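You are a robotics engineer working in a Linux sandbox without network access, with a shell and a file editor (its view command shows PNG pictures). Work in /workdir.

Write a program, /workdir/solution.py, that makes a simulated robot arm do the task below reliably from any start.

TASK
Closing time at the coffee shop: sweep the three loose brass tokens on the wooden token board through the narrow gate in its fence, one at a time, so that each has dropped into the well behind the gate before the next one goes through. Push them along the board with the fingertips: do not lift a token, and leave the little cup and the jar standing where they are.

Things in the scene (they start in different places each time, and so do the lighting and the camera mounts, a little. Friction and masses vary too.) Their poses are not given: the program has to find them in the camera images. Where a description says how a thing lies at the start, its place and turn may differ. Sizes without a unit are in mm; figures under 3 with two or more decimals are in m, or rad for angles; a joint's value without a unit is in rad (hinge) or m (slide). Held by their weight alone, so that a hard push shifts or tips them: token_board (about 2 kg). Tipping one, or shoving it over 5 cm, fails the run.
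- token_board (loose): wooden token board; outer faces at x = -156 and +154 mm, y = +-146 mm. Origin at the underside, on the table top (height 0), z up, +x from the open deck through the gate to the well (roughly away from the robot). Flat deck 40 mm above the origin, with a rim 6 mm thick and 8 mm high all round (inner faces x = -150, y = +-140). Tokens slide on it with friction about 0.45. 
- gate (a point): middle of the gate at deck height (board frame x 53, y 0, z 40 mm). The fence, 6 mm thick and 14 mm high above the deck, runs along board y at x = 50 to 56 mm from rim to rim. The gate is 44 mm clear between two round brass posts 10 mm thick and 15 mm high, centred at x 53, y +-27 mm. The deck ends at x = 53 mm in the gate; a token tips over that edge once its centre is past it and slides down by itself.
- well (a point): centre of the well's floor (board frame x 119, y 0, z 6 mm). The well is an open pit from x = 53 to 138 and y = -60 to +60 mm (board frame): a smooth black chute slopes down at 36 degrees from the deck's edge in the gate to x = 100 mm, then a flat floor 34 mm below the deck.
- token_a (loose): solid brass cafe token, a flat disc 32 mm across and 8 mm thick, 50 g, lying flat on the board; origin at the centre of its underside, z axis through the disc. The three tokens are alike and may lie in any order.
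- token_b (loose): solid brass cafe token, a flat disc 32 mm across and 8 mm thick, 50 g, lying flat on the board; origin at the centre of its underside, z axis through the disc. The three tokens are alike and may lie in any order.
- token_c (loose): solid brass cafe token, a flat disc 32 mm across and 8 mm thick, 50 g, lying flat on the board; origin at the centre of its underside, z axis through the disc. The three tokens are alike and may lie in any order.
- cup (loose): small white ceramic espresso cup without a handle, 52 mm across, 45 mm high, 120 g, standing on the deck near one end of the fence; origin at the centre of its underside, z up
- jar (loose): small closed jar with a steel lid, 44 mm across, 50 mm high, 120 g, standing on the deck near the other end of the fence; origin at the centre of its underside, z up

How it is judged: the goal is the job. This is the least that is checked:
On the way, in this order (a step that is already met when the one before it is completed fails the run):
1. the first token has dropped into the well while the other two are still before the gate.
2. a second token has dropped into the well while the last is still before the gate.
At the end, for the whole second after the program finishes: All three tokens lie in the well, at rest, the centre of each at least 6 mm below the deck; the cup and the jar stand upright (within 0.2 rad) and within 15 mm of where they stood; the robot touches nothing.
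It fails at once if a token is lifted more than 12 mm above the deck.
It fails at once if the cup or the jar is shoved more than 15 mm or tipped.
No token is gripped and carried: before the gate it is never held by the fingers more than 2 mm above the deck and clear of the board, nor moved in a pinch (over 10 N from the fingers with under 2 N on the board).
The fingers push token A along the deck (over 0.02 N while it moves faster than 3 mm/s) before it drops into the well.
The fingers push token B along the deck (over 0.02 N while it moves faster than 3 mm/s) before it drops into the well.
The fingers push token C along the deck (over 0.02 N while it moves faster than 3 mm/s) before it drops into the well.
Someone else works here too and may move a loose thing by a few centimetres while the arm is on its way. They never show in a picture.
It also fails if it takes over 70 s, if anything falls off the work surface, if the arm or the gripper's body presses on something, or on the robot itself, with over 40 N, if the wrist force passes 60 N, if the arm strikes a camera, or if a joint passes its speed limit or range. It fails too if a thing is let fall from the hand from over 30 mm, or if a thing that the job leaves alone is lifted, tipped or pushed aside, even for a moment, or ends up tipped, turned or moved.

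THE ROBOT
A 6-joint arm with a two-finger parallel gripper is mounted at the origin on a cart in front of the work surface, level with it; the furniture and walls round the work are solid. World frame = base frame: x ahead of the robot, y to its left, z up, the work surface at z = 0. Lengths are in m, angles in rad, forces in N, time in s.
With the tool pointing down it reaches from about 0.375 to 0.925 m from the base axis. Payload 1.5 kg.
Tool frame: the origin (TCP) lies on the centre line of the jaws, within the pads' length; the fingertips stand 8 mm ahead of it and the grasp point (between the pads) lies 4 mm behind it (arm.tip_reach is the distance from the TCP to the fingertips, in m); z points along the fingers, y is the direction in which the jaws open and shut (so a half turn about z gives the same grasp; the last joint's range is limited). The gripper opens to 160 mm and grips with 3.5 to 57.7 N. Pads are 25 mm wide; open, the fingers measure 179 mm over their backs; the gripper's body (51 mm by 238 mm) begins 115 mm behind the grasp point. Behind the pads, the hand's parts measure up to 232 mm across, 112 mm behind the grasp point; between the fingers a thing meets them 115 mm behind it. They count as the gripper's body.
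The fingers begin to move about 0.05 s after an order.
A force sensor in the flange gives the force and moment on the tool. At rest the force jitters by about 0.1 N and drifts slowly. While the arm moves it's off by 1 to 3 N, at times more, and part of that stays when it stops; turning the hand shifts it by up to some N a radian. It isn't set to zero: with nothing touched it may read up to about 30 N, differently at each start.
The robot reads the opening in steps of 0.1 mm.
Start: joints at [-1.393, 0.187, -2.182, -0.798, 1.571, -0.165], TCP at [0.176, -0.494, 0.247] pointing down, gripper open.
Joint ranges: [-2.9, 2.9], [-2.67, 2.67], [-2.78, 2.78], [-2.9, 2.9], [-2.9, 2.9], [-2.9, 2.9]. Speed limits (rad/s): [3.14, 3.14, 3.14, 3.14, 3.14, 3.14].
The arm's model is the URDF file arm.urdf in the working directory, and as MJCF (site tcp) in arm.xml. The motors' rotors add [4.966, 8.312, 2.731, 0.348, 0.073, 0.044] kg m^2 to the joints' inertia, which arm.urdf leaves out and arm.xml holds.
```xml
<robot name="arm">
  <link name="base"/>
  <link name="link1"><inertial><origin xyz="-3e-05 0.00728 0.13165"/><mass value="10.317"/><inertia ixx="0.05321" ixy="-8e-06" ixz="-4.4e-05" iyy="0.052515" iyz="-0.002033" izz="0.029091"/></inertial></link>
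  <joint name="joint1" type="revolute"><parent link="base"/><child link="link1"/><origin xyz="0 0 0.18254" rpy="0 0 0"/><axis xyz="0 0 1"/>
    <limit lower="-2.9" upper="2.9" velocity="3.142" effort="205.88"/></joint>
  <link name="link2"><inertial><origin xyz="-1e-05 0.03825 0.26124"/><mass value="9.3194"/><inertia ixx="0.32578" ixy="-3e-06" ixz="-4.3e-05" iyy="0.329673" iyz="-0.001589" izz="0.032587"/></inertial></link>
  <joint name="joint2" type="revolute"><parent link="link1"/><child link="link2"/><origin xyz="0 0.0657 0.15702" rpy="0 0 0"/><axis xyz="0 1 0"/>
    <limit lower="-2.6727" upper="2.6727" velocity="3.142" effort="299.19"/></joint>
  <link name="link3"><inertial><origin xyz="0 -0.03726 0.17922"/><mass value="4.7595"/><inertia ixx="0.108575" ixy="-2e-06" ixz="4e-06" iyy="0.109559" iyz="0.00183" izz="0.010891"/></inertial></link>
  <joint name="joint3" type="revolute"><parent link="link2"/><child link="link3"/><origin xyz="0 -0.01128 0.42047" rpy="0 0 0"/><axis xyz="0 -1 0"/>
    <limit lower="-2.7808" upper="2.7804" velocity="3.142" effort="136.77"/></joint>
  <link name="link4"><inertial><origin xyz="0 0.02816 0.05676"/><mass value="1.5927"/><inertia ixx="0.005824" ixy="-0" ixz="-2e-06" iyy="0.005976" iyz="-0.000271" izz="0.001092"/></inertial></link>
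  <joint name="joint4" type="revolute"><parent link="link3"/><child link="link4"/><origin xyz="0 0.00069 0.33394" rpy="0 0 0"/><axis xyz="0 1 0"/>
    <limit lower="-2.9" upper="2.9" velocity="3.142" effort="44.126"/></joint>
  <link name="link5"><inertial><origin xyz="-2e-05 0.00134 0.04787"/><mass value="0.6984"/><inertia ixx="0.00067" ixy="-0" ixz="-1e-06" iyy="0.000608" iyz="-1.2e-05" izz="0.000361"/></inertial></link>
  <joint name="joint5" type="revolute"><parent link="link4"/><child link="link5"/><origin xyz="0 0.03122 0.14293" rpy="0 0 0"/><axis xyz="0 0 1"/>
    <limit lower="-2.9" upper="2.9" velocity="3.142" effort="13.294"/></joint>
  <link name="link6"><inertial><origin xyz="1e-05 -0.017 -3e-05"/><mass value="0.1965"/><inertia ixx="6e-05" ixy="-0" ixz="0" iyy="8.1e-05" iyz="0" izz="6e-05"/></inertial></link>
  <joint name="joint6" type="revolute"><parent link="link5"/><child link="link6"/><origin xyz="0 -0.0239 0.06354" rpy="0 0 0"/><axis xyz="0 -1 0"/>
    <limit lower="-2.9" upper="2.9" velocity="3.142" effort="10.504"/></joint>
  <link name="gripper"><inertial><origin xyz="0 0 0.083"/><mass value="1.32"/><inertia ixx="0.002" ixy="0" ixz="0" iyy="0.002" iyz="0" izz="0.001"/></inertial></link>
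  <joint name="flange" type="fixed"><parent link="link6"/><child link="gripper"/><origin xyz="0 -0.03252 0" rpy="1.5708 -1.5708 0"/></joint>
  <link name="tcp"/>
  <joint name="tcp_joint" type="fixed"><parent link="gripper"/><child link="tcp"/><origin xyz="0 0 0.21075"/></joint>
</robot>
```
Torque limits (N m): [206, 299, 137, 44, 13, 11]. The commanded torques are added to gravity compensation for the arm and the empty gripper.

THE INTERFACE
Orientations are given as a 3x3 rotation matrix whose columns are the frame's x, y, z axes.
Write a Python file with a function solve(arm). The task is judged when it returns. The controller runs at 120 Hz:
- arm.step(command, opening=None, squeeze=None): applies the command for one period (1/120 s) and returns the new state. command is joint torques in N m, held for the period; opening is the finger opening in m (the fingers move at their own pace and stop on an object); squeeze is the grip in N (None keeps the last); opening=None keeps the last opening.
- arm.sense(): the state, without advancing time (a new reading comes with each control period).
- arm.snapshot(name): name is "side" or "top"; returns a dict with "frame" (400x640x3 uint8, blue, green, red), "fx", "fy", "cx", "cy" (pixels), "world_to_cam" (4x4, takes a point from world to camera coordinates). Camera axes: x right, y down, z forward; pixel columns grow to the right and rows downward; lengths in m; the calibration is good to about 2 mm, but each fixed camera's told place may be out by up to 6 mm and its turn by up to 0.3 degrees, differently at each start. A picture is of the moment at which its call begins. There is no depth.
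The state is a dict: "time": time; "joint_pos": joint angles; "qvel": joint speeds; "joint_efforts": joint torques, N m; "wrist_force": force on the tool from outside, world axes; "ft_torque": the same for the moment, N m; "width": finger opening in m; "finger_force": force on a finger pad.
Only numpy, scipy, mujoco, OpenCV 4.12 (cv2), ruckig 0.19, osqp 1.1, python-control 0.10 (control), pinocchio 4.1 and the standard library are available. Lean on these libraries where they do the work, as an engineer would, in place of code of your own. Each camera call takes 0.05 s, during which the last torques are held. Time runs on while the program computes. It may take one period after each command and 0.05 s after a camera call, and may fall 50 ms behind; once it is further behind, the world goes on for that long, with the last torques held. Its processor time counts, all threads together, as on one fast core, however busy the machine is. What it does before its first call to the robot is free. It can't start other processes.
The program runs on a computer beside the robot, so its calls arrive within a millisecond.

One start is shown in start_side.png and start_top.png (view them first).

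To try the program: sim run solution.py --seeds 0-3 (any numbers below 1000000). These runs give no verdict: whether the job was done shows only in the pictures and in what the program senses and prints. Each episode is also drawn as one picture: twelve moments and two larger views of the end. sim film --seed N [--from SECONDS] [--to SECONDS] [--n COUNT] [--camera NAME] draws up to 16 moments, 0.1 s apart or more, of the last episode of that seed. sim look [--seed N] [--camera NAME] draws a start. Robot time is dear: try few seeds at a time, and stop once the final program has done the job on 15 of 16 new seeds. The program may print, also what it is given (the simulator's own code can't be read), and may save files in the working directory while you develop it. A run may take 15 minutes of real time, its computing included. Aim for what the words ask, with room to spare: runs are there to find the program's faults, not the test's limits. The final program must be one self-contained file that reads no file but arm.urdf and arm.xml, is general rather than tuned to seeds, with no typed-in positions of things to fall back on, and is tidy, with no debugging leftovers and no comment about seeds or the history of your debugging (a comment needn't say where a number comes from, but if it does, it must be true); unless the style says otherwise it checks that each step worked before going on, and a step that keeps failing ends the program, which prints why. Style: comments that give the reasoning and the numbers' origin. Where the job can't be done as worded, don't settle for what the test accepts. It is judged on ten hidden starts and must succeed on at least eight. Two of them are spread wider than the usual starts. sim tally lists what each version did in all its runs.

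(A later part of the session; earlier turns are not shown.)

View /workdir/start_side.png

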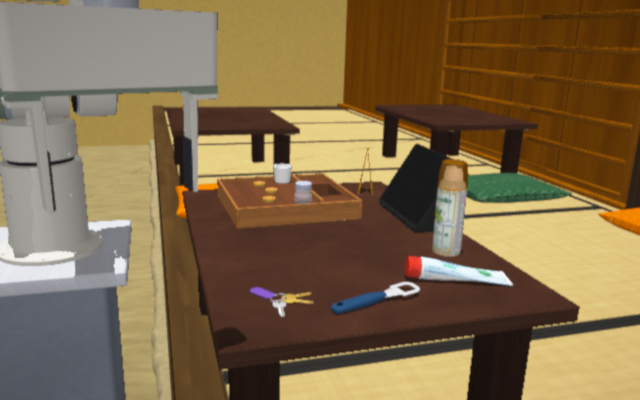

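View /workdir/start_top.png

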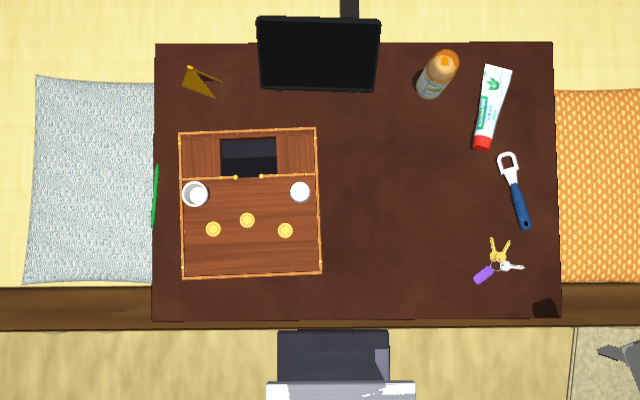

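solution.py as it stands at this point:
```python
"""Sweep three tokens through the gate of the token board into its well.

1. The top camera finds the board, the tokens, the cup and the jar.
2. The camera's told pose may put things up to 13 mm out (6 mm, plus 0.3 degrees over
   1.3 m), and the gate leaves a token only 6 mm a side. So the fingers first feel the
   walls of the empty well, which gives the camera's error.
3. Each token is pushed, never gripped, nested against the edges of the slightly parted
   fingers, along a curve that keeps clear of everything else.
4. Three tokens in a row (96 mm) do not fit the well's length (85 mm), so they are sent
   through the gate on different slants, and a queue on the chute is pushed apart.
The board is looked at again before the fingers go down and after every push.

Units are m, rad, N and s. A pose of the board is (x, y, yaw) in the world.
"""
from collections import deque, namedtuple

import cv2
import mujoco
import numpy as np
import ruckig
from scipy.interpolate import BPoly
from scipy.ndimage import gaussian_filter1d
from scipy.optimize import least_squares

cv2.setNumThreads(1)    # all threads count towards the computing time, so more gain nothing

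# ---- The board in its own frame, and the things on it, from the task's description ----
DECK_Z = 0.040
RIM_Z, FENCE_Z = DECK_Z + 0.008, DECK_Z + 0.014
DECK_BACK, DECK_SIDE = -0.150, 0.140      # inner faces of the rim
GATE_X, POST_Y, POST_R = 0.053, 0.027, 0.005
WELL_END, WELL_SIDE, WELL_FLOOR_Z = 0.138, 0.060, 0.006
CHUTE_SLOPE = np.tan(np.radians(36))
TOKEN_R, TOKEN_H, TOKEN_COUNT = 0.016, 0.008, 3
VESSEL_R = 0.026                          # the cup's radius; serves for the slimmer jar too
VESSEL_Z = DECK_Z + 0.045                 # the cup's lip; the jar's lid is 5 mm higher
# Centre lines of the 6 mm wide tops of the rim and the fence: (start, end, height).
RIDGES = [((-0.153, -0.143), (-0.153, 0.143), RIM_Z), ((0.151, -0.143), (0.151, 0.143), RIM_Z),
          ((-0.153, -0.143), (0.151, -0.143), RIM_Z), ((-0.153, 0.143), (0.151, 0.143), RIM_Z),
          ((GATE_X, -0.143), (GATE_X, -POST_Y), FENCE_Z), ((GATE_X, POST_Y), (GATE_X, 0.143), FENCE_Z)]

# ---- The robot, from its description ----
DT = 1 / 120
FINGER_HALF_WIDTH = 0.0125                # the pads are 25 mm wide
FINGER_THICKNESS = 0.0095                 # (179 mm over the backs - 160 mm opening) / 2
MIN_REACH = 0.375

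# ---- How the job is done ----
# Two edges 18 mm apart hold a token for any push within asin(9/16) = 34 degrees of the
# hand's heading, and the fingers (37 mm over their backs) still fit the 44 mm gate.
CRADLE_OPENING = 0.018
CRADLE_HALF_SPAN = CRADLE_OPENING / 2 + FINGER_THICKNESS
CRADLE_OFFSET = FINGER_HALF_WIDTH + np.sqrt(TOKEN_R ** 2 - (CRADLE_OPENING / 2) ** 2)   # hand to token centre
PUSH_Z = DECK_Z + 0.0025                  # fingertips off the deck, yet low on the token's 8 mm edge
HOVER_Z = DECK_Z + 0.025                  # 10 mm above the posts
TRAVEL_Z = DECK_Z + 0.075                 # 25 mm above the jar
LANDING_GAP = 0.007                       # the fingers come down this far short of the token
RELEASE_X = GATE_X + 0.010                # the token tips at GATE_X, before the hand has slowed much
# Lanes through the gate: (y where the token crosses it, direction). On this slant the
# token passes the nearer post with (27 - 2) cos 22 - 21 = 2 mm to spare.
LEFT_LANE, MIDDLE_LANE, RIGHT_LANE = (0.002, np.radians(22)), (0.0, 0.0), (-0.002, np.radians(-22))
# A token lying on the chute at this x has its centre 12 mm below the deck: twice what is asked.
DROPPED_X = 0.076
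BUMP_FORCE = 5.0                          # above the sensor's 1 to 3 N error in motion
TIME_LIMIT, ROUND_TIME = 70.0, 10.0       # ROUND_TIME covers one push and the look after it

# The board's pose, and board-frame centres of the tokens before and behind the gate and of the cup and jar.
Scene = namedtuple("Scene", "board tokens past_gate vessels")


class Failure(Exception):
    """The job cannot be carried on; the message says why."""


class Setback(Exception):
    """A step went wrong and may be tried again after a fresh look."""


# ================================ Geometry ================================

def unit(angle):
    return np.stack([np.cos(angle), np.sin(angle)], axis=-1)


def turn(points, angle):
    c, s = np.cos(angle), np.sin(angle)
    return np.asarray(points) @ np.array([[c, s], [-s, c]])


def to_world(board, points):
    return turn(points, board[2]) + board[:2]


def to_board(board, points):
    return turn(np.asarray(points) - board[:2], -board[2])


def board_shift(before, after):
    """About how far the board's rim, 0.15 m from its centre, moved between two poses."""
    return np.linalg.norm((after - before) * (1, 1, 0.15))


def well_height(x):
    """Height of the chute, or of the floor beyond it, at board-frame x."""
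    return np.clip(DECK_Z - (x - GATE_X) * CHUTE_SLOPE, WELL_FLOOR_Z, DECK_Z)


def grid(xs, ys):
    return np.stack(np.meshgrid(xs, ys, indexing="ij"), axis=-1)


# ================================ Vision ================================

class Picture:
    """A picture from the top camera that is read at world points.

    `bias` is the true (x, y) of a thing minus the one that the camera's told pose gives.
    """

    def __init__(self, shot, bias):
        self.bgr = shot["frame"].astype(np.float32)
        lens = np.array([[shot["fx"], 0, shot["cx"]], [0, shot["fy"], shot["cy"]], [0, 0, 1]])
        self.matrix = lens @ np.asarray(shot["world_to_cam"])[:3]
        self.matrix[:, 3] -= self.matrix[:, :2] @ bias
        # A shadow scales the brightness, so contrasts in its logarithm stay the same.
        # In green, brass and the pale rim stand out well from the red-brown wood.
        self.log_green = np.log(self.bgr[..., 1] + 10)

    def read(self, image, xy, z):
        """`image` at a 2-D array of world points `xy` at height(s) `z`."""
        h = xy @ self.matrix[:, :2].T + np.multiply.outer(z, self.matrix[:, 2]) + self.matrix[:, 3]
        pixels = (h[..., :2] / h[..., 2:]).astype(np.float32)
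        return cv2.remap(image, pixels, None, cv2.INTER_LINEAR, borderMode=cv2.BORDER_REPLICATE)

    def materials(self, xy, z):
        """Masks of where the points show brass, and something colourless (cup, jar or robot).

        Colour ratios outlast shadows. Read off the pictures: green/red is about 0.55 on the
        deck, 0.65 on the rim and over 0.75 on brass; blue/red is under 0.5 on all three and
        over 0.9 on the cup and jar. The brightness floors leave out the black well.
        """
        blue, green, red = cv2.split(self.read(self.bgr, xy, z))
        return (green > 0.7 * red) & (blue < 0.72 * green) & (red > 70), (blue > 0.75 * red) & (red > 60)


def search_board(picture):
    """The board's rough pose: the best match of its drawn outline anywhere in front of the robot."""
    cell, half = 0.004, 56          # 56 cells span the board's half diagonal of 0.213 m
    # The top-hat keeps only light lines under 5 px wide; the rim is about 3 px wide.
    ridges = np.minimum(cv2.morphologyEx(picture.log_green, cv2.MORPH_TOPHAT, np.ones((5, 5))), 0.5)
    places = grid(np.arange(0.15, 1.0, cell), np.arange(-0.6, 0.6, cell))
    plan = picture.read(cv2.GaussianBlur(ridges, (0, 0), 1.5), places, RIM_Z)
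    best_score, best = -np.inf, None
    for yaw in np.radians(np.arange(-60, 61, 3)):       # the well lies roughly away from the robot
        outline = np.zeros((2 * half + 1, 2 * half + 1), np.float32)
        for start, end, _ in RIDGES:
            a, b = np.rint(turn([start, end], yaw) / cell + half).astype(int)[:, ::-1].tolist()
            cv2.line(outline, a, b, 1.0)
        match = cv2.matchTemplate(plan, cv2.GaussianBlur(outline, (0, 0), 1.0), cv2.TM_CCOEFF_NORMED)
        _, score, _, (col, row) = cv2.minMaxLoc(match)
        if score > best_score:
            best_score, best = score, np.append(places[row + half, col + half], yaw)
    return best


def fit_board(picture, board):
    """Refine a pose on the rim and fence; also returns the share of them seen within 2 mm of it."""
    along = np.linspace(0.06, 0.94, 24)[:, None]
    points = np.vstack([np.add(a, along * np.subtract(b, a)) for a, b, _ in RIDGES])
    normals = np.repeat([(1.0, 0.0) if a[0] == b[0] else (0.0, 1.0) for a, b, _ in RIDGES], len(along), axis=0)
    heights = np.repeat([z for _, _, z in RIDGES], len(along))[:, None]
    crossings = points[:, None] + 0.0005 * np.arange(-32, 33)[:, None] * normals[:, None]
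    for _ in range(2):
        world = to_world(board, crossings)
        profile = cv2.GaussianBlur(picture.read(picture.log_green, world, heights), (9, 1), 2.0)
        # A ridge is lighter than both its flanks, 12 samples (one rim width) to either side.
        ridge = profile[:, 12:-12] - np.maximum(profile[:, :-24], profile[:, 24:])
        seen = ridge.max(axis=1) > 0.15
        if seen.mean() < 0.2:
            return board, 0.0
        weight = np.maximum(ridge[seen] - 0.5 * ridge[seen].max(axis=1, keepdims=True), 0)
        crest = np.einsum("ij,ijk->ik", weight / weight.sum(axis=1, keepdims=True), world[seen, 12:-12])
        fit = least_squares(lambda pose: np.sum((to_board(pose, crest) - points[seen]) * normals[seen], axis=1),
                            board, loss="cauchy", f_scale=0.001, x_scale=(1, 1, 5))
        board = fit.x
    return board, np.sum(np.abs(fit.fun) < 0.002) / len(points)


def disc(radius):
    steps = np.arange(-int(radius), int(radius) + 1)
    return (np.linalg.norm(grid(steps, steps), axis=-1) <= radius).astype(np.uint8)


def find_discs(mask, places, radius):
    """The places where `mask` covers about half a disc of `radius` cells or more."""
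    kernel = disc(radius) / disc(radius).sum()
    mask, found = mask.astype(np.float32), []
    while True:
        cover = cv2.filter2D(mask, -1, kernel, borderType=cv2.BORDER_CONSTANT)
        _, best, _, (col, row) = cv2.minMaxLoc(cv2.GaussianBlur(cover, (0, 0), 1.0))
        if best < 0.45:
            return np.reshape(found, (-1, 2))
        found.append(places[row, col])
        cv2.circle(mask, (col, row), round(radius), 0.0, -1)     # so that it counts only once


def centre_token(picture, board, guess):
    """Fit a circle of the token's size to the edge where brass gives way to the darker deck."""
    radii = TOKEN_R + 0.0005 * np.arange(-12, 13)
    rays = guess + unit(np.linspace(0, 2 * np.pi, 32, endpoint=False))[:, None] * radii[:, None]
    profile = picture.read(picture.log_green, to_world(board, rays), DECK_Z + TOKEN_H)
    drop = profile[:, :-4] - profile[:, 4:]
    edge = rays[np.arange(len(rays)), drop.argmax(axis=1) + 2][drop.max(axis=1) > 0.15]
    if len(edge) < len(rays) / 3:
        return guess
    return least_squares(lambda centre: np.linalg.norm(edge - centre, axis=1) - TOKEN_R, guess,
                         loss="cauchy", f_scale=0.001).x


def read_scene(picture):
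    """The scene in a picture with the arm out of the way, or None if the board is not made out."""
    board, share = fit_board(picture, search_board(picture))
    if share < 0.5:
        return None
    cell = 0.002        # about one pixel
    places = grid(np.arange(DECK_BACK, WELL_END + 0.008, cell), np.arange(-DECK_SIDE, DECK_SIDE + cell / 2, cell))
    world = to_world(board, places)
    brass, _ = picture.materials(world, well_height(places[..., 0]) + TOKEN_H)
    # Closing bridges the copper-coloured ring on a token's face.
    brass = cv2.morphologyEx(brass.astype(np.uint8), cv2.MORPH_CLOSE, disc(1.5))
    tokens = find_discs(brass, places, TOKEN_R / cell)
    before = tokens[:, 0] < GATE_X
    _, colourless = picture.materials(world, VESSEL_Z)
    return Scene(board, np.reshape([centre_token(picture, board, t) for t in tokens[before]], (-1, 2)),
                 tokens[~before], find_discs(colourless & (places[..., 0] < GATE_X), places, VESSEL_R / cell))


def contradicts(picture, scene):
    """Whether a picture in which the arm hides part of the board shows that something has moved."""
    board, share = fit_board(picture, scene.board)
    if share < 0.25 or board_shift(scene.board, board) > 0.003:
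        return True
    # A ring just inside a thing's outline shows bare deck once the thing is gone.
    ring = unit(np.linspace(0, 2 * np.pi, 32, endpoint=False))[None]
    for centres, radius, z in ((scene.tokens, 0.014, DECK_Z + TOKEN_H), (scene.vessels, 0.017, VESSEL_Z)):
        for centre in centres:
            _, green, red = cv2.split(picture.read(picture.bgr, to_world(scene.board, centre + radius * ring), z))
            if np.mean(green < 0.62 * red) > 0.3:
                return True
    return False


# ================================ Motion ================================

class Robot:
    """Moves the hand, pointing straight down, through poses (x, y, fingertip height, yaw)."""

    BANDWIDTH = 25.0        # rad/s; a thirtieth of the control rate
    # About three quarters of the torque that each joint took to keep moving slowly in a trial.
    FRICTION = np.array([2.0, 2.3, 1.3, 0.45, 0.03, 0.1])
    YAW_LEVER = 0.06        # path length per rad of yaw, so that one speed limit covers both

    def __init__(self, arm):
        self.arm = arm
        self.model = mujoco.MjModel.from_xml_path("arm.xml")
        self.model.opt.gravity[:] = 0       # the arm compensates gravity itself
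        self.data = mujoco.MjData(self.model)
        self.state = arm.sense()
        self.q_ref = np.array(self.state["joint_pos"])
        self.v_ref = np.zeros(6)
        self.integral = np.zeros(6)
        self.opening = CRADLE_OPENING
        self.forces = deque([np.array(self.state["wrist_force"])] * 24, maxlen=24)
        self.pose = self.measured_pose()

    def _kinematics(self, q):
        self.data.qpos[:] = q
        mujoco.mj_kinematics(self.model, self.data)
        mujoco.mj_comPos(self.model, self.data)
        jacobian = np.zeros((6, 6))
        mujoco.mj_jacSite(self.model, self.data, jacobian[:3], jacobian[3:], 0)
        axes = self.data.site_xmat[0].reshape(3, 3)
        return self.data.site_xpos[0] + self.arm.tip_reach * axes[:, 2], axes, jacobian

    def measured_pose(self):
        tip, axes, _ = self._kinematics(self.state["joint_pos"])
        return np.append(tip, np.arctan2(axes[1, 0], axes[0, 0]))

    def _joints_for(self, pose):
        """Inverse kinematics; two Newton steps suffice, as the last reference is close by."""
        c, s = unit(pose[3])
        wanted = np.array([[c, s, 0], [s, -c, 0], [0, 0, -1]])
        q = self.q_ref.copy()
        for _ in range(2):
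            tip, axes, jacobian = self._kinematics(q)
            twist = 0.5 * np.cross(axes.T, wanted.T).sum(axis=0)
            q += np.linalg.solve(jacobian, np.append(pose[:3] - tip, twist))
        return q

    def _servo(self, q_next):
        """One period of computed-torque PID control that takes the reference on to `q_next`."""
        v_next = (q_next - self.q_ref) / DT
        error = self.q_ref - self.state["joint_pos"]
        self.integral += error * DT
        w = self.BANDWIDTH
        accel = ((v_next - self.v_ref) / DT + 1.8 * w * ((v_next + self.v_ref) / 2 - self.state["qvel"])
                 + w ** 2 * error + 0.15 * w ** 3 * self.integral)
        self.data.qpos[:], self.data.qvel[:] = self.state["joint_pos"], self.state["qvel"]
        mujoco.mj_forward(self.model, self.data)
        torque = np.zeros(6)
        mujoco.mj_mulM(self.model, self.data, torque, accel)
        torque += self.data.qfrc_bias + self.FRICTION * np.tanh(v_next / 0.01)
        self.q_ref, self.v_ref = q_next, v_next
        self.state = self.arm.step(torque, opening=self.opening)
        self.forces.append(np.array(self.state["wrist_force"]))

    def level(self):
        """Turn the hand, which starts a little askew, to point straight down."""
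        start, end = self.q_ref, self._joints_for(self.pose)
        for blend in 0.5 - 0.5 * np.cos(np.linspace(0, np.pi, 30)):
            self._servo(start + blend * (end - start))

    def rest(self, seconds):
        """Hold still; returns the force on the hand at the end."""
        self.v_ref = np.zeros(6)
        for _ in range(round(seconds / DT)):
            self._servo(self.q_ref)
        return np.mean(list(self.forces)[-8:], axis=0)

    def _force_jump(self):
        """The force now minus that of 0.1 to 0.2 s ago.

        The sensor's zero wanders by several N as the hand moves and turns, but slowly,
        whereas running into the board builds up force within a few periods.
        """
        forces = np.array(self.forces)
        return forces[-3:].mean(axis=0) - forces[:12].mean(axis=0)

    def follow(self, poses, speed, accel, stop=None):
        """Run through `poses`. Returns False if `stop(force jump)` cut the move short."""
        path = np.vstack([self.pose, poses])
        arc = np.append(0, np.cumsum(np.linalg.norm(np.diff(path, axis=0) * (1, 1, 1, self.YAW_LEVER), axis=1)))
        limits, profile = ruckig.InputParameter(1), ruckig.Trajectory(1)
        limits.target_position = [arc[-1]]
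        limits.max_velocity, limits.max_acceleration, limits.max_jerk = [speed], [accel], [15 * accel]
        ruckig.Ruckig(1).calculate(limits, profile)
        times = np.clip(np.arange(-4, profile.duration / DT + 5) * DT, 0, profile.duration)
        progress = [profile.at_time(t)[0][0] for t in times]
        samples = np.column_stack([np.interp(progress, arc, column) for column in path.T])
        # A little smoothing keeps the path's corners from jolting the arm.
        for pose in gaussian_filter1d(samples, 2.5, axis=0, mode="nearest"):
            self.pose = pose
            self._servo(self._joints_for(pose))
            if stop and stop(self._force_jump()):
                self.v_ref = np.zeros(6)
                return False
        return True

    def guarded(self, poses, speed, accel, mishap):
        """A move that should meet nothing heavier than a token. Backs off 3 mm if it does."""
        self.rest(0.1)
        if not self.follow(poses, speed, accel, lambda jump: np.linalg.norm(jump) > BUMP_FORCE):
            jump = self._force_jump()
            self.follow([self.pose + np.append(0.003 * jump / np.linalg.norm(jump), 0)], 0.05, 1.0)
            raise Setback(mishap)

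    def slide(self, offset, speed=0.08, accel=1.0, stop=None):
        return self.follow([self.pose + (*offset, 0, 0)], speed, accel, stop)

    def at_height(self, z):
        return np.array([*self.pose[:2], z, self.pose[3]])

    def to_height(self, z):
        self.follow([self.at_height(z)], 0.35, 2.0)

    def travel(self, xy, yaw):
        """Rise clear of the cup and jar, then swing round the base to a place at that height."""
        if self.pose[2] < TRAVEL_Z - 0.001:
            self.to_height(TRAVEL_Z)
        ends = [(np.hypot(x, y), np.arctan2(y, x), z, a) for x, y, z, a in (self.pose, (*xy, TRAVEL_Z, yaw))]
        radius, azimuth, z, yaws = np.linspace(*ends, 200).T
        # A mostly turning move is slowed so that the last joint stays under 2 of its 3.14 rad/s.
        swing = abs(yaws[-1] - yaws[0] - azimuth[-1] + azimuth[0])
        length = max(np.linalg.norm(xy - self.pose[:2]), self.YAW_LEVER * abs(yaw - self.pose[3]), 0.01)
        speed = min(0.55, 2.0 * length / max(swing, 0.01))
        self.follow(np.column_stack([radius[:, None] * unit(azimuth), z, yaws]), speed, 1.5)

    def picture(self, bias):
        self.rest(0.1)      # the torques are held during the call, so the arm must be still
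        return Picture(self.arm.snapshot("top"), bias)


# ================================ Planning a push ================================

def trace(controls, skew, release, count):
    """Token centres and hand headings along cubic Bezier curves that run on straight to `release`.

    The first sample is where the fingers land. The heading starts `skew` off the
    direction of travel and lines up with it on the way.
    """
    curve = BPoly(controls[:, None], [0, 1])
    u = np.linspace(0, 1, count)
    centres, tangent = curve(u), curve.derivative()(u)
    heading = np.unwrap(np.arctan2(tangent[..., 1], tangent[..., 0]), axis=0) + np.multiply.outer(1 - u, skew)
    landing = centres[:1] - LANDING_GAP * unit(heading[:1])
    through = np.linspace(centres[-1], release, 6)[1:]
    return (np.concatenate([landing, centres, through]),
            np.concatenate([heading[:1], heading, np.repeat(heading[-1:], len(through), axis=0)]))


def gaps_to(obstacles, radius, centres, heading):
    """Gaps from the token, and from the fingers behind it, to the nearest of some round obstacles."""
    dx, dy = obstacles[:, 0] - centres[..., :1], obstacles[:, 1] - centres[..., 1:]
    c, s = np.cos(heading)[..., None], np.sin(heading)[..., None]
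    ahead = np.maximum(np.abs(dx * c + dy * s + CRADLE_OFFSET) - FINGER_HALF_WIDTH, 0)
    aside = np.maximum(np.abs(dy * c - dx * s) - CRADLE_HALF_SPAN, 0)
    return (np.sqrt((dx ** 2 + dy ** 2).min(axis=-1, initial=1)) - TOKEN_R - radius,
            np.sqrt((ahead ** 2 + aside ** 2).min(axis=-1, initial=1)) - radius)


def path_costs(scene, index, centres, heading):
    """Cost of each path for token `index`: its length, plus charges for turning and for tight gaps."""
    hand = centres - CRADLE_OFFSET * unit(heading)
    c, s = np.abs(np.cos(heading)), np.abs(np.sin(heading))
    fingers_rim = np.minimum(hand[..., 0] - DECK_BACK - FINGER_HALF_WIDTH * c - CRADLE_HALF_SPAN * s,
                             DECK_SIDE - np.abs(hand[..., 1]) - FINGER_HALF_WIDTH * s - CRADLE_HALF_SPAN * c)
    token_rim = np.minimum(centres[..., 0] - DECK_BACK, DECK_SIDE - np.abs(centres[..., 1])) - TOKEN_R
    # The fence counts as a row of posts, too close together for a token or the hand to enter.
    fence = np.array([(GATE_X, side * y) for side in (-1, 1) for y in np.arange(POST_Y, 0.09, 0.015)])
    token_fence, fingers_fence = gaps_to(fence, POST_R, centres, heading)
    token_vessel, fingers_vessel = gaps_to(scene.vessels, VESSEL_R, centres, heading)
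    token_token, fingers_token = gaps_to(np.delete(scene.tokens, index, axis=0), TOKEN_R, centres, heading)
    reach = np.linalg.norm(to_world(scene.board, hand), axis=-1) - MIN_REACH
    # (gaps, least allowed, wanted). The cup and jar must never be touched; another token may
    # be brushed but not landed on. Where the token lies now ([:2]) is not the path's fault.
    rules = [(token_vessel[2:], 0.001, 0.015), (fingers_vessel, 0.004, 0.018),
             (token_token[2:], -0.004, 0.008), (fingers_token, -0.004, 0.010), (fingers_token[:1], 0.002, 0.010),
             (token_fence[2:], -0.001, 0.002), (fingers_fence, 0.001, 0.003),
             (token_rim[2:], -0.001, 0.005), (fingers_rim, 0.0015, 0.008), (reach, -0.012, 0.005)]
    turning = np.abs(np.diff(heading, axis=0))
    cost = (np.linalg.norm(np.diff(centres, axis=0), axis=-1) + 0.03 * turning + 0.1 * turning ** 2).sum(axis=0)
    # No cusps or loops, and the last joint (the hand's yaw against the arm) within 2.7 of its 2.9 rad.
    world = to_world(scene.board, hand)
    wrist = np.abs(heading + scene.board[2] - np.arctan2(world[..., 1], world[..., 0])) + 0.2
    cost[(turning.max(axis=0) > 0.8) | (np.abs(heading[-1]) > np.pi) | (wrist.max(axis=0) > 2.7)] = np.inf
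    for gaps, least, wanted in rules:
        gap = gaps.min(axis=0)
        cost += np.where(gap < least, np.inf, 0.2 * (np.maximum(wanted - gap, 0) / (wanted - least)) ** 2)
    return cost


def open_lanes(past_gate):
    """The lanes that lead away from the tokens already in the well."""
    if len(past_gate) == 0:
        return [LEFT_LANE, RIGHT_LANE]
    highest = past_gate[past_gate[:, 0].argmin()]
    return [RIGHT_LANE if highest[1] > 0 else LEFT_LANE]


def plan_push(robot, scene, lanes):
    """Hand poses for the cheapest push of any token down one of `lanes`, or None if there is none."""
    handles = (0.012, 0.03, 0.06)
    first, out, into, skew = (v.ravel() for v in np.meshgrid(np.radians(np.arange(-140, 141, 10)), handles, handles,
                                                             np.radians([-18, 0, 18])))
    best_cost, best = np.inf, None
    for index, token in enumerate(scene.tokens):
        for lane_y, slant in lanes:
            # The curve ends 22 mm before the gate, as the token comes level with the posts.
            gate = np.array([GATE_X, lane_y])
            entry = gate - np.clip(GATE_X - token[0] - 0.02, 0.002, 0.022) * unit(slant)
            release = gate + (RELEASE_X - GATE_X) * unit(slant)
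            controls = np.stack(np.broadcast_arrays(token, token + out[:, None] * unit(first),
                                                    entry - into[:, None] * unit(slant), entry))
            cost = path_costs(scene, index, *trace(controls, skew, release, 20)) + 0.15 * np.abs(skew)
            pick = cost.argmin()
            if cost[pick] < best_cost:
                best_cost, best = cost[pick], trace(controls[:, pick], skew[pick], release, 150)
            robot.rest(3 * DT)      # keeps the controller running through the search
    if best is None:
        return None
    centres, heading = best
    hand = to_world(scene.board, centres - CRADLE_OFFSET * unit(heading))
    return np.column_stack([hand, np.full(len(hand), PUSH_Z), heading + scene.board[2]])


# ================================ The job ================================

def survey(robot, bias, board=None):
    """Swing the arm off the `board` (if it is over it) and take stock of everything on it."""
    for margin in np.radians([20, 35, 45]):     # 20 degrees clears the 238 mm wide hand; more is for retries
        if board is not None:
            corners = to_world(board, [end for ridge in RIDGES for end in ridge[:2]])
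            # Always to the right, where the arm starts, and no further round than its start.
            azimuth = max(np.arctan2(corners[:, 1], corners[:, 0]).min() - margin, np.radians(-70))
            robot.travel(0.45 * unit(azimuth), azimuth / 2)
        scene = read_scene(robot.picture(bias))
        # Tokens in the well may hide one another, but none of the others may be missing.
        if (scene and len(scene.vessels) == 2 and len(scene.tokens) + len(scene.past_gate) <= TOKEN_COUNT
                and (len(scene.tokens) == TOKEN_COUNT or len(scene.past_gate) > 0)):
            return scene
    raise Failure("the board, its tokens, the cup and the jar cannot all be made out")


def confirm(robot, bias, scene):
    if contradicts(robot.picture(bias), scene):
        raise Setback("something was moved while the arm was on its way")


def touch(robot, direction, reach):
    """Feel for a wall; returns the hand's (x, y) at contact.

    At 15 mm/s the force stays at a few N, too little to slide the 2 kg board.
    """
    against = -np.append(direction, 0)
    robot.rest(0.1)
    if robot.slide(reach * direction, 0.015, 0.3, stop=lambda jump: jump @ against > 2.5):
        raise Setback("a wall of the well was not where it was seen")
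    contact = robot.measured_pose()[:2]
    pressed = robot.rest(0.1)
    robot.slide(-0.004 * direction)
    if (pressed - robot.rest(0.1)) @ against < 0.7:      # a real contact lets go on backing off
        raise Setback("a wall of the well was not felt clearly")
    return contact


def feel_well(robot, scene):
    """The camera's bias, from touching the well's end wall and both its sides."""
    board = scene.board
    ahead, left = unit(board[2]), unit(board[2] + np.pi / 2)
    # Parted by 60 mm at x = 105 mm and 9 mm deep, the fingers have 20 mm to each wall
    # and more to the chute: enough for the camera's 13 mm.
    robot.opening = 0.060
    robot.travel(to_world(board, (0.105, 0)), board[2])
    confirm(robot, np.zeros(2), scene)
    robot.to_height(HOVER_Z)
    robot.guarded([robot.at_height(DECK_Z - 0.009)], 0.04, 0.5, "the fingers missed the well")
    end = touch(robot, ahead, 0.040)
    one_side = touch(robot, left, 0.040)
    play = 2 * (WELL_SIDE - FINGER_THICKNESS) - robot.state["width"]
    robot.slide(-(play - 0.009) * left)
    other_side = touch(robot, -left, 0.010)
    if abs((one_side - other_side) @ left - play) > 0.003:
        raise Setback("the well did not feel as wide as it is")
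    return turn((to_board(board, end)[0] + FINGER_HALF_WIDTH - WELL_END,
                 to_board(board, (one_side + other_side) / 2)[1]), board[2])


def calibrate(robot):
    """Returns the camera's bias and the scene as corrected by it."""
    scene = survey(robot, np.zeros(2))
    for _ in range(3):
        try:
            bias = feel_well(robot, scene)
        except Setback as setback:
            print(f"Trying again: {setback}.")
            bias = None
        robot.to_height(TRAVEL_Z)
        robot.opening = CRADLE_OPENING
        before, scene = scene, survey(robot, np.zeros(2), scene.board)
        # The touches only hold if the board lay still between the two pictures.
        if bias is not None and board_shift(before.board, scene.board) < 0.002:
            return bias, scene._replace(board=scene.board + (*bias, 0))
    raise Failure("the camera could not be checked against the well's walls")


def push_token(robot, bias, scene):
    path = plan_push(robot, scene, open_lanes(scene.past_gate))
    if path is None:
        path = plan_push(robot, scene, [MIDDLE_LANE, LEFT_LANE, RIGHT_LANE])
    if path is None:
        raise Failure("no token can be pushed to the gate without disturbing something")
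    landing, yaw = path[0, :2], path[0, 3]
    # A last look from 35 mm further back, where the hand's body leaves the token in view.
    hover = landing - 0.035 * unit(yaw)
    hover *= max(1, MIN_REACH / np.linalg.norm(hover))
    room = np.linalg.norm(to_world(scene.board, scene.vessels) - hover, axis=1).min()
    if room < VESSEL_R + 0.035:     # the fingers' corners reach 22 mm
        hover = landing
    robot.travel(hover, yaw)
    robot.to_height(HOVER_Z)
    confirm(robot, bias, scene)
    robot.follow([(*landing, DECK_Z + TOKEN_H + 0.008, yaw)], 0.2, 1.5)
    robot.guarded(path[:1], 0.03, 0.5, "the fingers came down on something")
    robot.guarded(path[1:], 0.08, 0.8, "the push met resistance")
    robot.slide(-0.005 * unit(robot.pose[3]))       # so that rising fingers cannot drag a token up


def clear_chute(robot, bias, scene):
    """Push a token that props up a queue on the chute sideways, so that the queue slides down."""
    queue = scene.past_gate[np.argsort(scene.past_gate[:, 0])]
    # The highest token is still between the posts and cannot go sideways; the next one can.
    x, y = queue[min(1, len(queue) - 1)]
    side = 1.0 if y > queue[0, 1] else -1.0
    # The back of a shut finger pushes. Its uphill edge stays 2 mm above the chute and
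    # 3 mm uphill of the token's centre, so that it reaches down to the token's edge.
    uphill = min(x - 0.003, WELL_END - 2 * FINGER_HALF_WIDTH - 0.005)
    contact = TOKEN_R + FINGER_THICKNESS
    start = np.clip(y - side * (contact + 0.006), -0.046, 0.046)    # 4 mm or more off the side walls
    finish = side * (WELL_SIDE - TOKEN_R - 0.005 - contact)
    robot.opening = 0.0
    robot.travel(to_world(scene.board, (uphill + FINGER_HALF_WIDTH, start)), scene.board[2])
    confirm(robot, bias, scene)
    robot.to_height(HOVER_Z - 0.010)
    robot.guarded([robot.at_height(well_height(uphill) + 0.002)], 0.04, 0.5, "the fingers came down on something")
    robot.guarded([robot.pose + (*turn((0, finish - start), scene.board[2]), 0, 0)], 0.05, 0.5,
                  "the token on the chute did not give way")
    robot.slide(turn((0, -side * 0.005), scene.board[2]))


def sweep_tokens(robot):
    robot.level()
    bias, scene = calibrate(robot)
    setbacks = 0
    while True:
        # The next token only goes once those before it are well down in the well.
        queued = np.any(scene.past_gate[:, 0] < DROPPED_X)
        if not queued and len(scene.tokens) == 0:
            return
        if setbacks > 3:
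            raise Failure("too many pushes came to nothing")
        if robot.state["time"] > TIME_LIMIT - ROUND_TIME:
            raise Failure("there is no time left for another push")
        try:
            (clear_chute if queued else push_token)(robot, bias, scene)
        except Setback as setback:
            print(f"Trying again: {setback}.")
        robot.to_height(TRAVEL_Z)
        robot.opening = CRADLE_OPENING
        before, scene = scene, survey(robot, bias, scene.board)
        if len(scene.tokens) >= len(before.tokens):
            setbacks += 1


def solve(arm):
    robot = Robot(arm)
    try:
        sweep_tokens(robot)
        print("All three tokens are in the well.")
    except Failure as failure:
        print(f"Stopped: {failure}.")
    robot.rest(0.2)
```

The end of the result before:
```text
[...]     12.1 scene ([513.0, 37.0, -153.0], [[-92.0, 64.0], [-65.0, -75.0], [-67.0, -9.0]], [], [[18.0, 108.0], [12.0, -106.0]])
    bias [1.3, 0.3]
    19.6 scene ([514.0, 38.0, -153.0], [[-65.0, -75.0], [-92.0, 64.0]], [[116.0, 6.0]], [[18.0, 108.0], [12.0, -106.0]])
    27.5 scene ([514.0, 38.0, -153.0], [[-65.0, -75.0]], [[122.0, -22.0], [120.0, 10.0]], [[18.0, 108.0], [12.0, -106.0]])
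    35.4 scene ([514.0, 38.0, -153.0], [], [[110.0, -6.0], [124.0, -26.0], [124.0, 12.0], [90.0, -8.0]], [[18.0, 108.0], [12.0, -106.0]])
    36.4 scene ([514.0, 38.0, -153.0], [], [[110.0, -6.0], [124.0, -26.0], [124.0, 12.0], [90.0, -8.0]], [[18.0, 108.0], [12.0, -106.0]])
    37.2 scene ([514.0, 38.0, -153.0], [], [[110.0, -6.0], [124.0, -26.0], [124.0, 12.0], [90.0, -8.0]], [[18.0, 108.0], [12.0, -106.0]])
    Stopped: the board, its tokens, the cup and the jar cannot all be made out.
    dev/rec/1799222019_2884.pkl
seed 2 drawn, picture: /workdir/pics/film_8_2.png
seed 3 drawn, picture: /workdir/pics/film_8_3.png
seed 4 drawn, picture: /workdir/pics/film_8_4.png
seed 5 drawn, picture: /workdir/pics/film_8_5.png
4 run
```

```bash
cd /workdir; cat > dev/wells.py <<'E'
import sys,pickle; sys.path.insert(0,'.')
from solution import *
rows=[]
for f in sys.argv[2:]:
    shots,L=pickle.load(open(f,'rb'))
    P=Picture(shots[-1][1],np.zeros(2)); s=read_scene(P)
    pl=grid(np.arange(.16,.02,-.0004),np.arange(.07,-.07,-.0004))
    im=P.read(P.bgr,to_world(s.board,pl),well_height(pl[...,0])+TOKEN_H).astype(np.uint8)
    for t in s.past_gate: cv2.circle(im,(int((.07-t[1])/.0004),int((.16-t[0])/.0004)),40,(255,0,0),1)
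    rows.append(im)
n=int(sys.argv[1])
while len(rows)%n: rows.append(rows[0]*0)
cv2.imwrite('m.png',np.vstack([np.hstack(rows[i:i+n]) for i in range(0,len(rows),n)]))
E
python3 dev/wells.py 3 dev/rec/*.pkl
```

View /workdir/m.png

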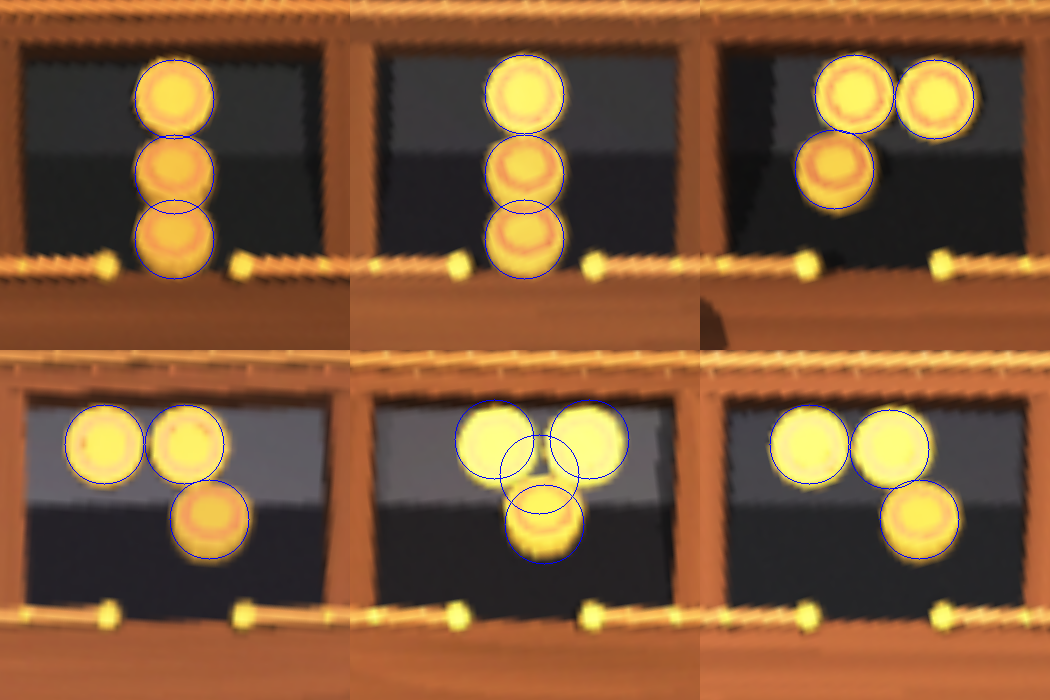

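```bash
cd /workdir; python3 - <<'E'
s=open('solution.py').read()
a=s.index('def disc(radius):'); b=s.index('def centre_token')
s=s[:a]+'''def find_discs(mask, places, radius):
    """The places where `mask` covers about half a disc of `radius` cells or more."""
    steps = np.arange(-int(1.5 * radius), int(1.5 * radius) + 1)
    distance = np.linalg.norm(grid(steps, steps), axis=-1) / radius
    inside, around = distance <= 1, (distance > 1) & (distance <= 1.4)
    mask, found = mask.astype(np.float32), []
    while True:
        cover, spill = (cv2.filter2D(mask, -1, kernel / kernel.sum(), borderType=cv2.BORDER_CONSTANT)
                        for kernel in (inside, around))
        if cover.max() < 0.45:
            return np.reshape(found, (-1, 2))
        # Clear surroundings tell a disc from the spot where several discs touch.
        score = np.where(cover >= 0.45, cv2.GaussianBlur(cover - spill, (0, 0), 1.0), -1)
        row, col = np.unravel_index(score.argmax(), score.shape)
        found.append(places[row, col])
        cv2.circle(mask, (int(col), int(row)), round(radius), 0.0, -1)     # so that it counts only once


'''+s[b:]
s=s.replace("cv2.MORPH_CLOSE, disc(1.5))","cv2.MORPH_CLOSE, np.ones((3, 3)))")
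open('solution.py','w').write(s)
E
python3 dev/wells.py 3 dev/rec/*.pkl
cat > dev/cov.py <<'E'
import sys,time; sys.path.insert(0,'.')
from solution import *
class R:
    def rest(s,t): pass
for x in range(30,-135,-10):
    row=''
    for y in range(0,125,10):
        t=np.array([[x,y]])/1e3; V=np.array([[14,108],[14,-108]])/1e3
        if np.linalg.norm(V-t,axis=1).min()<.042: row+=' C'; continue
        sc=Scene(np.array([.55,0,0]),t,[],V)
        row+=' '+''.join(c if plan_push(R(),sc,[l]) is not None else '.' for c,l in zip('LMR',(LEFT_LANE,MIDDLE_LANE,RIGHT_LANE)))
    print('%5d'%x,row)
t=time.time(); plan_push(R(),sc,[LEFT_LANE]); print(time.time()-t)
E
python3 dev/cov.py
```

View /workdir/m.png

```text
   30  LMR LMR LMR LMR ... ... ... C C C C C C
   20  LMR LMR LMR LMR LMR ... ... C C C C C C
   10  LMR LMR LMR LMR LMR ..R ... C C C C C C
    0  LMR LMR LMR LMR LMR LMR LMR C C C C C C
  -10  LMR LMR LMR LMR LMR LMR LMR ... C C C C C
  -20  LMR LMR LMR LMR LMR LMR LMR LMR ... C C C C
  -30  LMR LMR LMR LMR LMR LMR LMR LMR LMR LMR ... ... ...
  -40  LMR LMR LMR LMR LMR LMR LMR LMR LMR LMR LMR ... ...
  -50  LMR LMR LMR LMR LMR LMR LMR LMR LMR LMR LMR LM. ...
  -60  LMR LMR LMR LMR LMR LMR LMR LMR LMR LMR LMR LMR ...
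  -70  LMR LMR LMR LMR LMR LMR LMR LMR LMR LMR LMR LMR ...
  -80  LMR LMR LMR LMR LMR LMR LMR LMR LMR LMR LMR LMR ...
  -90  LMR LMR LMR LMR LMR LMR LMR LMR LMR LMR LMR LMR ..R
 -100  LMR LMR LMR LMR LMR LMR LMR LMR LMR LMR LMR LMR ..R
 -110  LMR LMR LMR LMR LMR LMR LMR LMR LMR LMR LMR .MR ...
 -120  LMR LMR LMR LMR LMR LMR LMR LMR LMR LMR ... ... ...
 -130  ... ... ... ... ... ... ... ... ... L.. ... ... ...
0.01149439811706543
```

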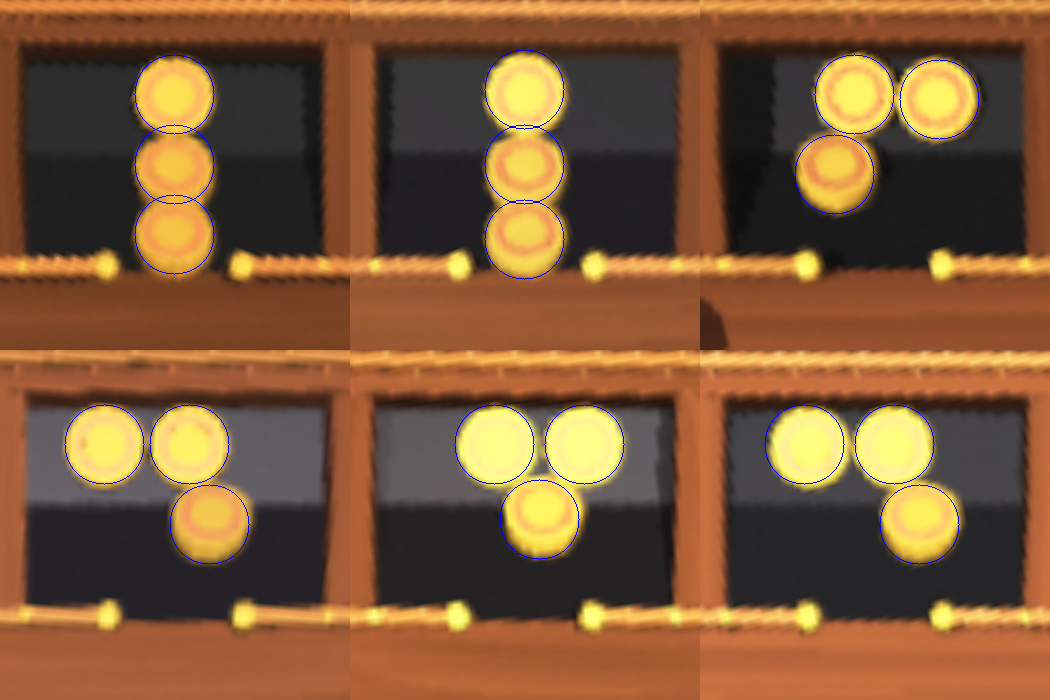

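```bash
cd /workdir; sed -i 's/np.arange(POST_Y, 0.09, 0.015)/np.arange(POST_Y, DECK_SIDE, 0.015)/' solution.py; cat solution.py dev/wrap.py > dev/t.py; sim run dev/t.py --seeds 6-11 | grep -v drawn
cat > dev/fault.py <<'E'

open_lanes = lambda p: [MIDDLE_LANE]
_cal2 = calibrate
def calibrate(r):
    b, s = _cal2(r); t = s.tokens.copy(); i = np.abs(t[:,1]).argmin(); t[i] += (0.02, 0.008)
    return b, s._replace(tokens=t)
E
cat dev/t.py dev/fault.py > dev/tf.py; sim run dev/tf.py --seeds 0-1
```

```text
seed 6: ran (36.98 s, 0.34 s of it while the program computed)
  peaks (forces smoothed over 0.04 s; joint_speed as a share of its limit): {'wrist_N': 4.66, 'joint_speed': 0.63}
  printed:
    0.5 scene ([539.0, 36.0, -85.0], [[-54.0, 4.0], [-93.0, -57.0], [-51.0, 71.0]], [], [[18.0, 110.0], [18.0, -108.0]])
    12.2 scene ([539.0, 36.0, -85.0], [[-54.0, 4.0], [-93.0, -57.0], [-51.0, 71.0]], [], [[18.0, 110.0], [16.0, -108.0]])
    bias [-0.7, 1.8]
    19.6 scene ([538.0, 38.0, -85.0], [[-93.0, -57.0], [-51.0, 71.0]], [[116.0, -6.0]], [[18.0, 110.0], [18.0, -108.0]])
    27.1 scene ([538.0, 38.0, -85.0], [[-51.0, 71.0]], [[122.0, -10.0], [122.0, 24.0]], [[18.0, 110.0], [18.0, -108.0]])
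    35.5 scene ([538.0, 38.0, -85.0], [], [[122.0, -12.0], [90.0, 10.0], [122.0, 26.0]], [[18.0, 110.0], [18.0, -108.0]])
    All three tokens are in the well.
    dev/rec/1799222096_7529.pkl
seed 7: ran (36.1 s, 0.36 s of it while the program computed)
  peaks (forces smoothed over 0.04 s; joint_speed as a share of its limit): {'wrist_N': 5.43, 'joint_speed': 0.57}
  printed:
    0.5 scene ([540.0, 77.0, -190.0], [[-29.0, 6.0], [-82.0, 78.0], [-82.0, -74.0]], [], [[16.0, 108.0], [16.0, -104.0]])
    12.0 scene ([540.0, 77.0, -190.0], [[-29.0, 6.0], [-82.0, 78.0], [-82.0, -74.0]], [], [[16.0, 108.0], [16.0, -106.0]])
    bias [-1.9, -0.6]
    19.1 scene ([538.0, 77.0, -190.0], [[-82.0, 78.0], [-82.0, -74.0]], [[118.0, -6.0]], [[16.0, 108.0], [16.0, -104.0]])
    26.6 scene ([538.0, 77.0, -190.0], [[-82.0, 78.0]], [[122.0, -8.0], [98.0, 14.0]], [[16.0, 108.0], [16.0, -104.0]])
    34.6 scene ([538.0, 77.0, -190.0], [], [[120.0, 26.0], [90.0, -18.0], [122.0, -6.0]], [[16.0, 108.0], [16.0, -104.0]])
    All three tokens are in the well.
    dev/rec/1799222092_3932.pkl
seed 8: ran (36.98 s, 0.35 s of it while the program computed)
  peaks (forces smoothed over 0.04 s; joint_speed as a share of its limit): {'wrist_N': 5.83, 'joint_speed': 0.44}
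  printed:
    0.5 scene ([569.0, 144.0, 201.0], [[-52.0, -8.0], [-56.0, 64.0], [-84.0, -74.0]], [], [[16.0, -108.0], [16.0, 106.0]])
    12.8 scene ([569.0, 144.0, 201.0], [[-52.0, -8.0], [-56.0, 64.0], [-85.0, -74.0]], [], [[16.0, -108.0], [16.0, 106.0]])
    bias [0.6, 1.9]
    20.2 scene ([570.0, 146.0, 200.0], [[-84.0, -74.0], [-56.0, 64.0]], [[116.0, 4.0]], [[16.0, -108.0], [16.0, 106.0]])
    27.9 scene ([570.0, 146.0, 200.0], [[-84.0, -74.0]], [[120.0, 10.0], [118.0, -24.0]], [[16.0, -108.0], [16.0, 106.0]])
    35.5 scene ([570.0, 146.0, 200.0], [], [[88.0, 4.0], [118.0, -26.0], [122.0, 8.0]], [[16.0, -108.0], [16.0, 106.0]])
    All three tokens are in the well.
    dev/rec/1799222092_425.pkl
seed 9: ran (35.77 s, 0.36 s of it while the program computed)
  peaks (forces smoothed over 0.04 s; joint_speed as a share of its limit): {'wrist_N': 5.39, 'joint_speed': 0.59}
  printed:
    0.5 scene ([538.0, 49.0, 191.0], [[-24.0, -10.0], [-73.0, -80.0], [-63.0, 79.0]], [], [[14.0, -108.0], [18.0, 110.0]])
    11.8 scene ([538.0, 49.0, 191.0], [[-24.0, -10.0], [-73.0, -80.0], [-63.0, 79.0]], [], [[14.0, -108.0], [18.0, 110.0]])
    bias [-7.2, -2.0]
    18.8 scene ([531.0, 47.0, 191.0], [[-73.0, -80.0], [-63.0, 79.0]], [[118.0, 6.0]], [[14.0, -108.0], [18.0, 110.0]])
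    26.7 scene ([531.0, 47.0, 191.0], [[-73.0, -80.0]], [[122.0, 8.0], [94.0, -10.0]], [[14.0, -108.0], [18.0, 110.0]])
    34.3 scene ([531.0, 47.0, 191.0], [], [[90.0, 18.0], [116.0, -26.0], [122.0, 8.0]], [[14.0, -108.0], [18.0, 110.0]])
    All three tokens are in the well.
    dev/rec/1799222095_7476.pkl
seed 10: ran (35.43 s, 0.36 s of it while the program computed)
  peaks (forces smoothed over 0.04 s; joint_speed as a share of its limit): {'wrist_N': 5.03, 'joint_speed': 0.6}
  printed:
    0.5 scene ([523.0, 47.0, -247.0], [[-72.0, 56.0], [-28.0, -2.0], [-58.0, -72.0]], [], [[20.0, 106.0], [18.0, -110.0]])
    12.1 scene ([523.0, 47.0, -247.0], [[-72.0, 56.0], [-28.0, -2.0], [-58.0, -72.0]], [], [[20.0, 106.0], [18.0, -110.0]])
    bias [0.5, -2.2]
    19.1 scene ([524.0, 45.0, -248.0], [[-72.0, 56.0], [-58.0, -72.0]], [[116.0, 6.0]], [[20.0, 106.0], [18.0, -110.0]])
    26.7 scene ([524.0, 45.0, -248.0], [[-58.0, -72.0]], [[122.0, 8.0], [118.0, -24.0]], [[20.0, 106.0], [18.0, -110.0]])
    33.9 scene ([524.0, 45.0, -247.0], [], [[120.0, -26.0], [88.0, 4.0], [122.0, 8.0]], [[20.0, 106.0], [18.0, -110.0]])
    All three tokens are in the well.
    dev/rec/1799222116_5165.pkl
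seed 11: ran (37.51 s, 0.36 s of it while the program computed)
  peaks (forces smoothed over 0.04 s; joint_speed as a share of its limit): {'wrist_N': 5.18, 'joint_speed': 0.61}
  printed:
    0.5 scene ([517.0, 105.0, -330.0], [[-64.0, 8.0], [-78.0, -67.0], [-88.0, 79.0]], [], [[20.0, -112.0], [16.0, 106.0]])
    12.8 scene ([517.0, 105.0, -330.0], [[-64.0, 8.0], [-79.0, -67.0], [-88.0, 79.0]], [], [[20.0, -112.0], [16.0, 106.0]])
    bias [7.7, 0.6]
    20.4 scene ([525.0, 106.0, -330.0], [[-79.0, -67.0], [-88.0, 79.0]], [[118.0, -6.0]], [[20.0, -112.0], [16.0, 106.0]])
    27.9 scene ([525.0, 106.0, -330.0], [[-88.0, 79.0]], [[92.0, 10.0], [120.0, -6.0]], [[20.0, -112.0], [16.0, 106.0]])
    36.0 scene ([525.0, 106.0, -329.0], [], [[92.0, -24.0], [98.0, 18.0], [120.0, -6.0]], [[20.0, -112.0], [16.0, 106.0]])
    All three tokens are in the well.
    dev/rec/1799222118_11354.pkl
6 run
seed 0: ran (46.03 s, 0.48 s of it while the program computed)
  peaks (forces smoothed over 0.04 s; joint_speed as a share of its limit): {'wrist_N': 5.03, 'joint_speed': 0.63}
  printed:
    0.5 scene ([510.0, 12.0, -342.0], [[-59.0, -82.0], [-34.0, 1.0], [-58.0, 79.0]], [], [[14.0, 110.0], [14.0, -110.0]])
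    11.6 scene ([510.0, 12.0, -342.0], [[-58.0, -82.0], [-33.0, 1.0], [-58.0, 79.0]], [], [[14.0, 110.0], [14.0, -110.0]])
    bias [-3.2, -0.6]
    Trying again: something was moved while the arm was on its way.
    15.2 scene ([507.0, 11.0, -342.0], [[-59.0, -82.0], [-33.0, 1.0], [-58.0, 79.0]], [], [[14.0, 110.0], [14.0, -110.0]])
    22.0 scene ([507.0, 11.0, -342.0], [[-59.0, -82.0], [-58.0, 79.0]], [[120.0, 0.0]], [[14.0, 110.0], [14.0, -110.0]])
    30.2 scene ([507.0, 11.0, -342.0], [[-58.0, -82.0]], [[124.0, 0.0], [90.0, 0.0]], [[14.0, 110.0], [14.0, -110.0]])
    37.8 scene ([507.0, 11.0, -342.0], [], [[124.0, 0.0], [64.0, 0.0], [94.0, 0.0]], [[14.0, 110.0], [14.0, -110.0]])
    44.5 scene ([507.0, 11.0, -342.0], [], [[116.0, -40.0], [124.0, 0.0], [90.0, 0.0]], [[14.0, 110.0], [14.0, -110.0]])
    All three tokens are in the well.
    dev/rec/1799222157_7571.pkl
seed 1: ran (47.53 s, 0.47 s of it while the program computed)
  peaks (forces smoothed over 0.04 s; joint_speed as a share of its limit): {'wrist_N': 6.49, 'joint_speed': 0.58}
  printed:
    0.5 scene ([551.0, 147.0, 313.0], [[-50.0, 1.0], [-81.0, 65.0], [-61.0, -66.0]], [], [[14.0, -110.0], [12.0, 106.0]])
    12.4 scene ([551.0, 147.0, 313.0], [[-50.0, 1.0], [-81.0, 65.0], [-61.0, -66.0]], [], [[14.0, -110.0], [12.0, 106.0]])
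    bias [4.0, -6.6]
    Trying again: something was moved while the arm was on its way.
    16.0 scene ([555.0, 140.0, 313.0], [[-50.0, 1.0], [-81.0, 65.0], [-61.0, -66.0]], [], [[14.0, -110.0], [12.0, 106.0]])
    23.1 scene ([555.0, 140.0, 313.0], [[-61.0, -66.0], [-81.0, 65.0]], [[118.0, 0.0]], [[14.0, -110.0], [12.0, 106.0]])
    30.8 scene ([555.0, 141.0, 313.0], [[-81.0, 65.0]], [[122.0, 0.0], [90.0, 0.0]], [[14.0, -110.0], [12.0, 108.0]])
    38.9 scene ([555.0, 141.0, 313.0], [], [[122.0, 0.0], [66.0, 0.0], [94.0, 0.0]], [[14.0, -110.0], [12.0, 106.0]])
    46.0 scene ([555.0, 141.0, 313.0], [], [[116.0, -38.0], [90.0, 6.0], [122.0, 0.0]], [[14.0, -110.0], [12.0, 106.0]])
    All three tokens are in the well.
    dev/rec/1799222158_2301.pkl
seed 0 drawn, picture: /workdir/pics/film_16_0.png
seed 1 drawn, picture: /workdir/pics/film_16_1.png
2 run
```

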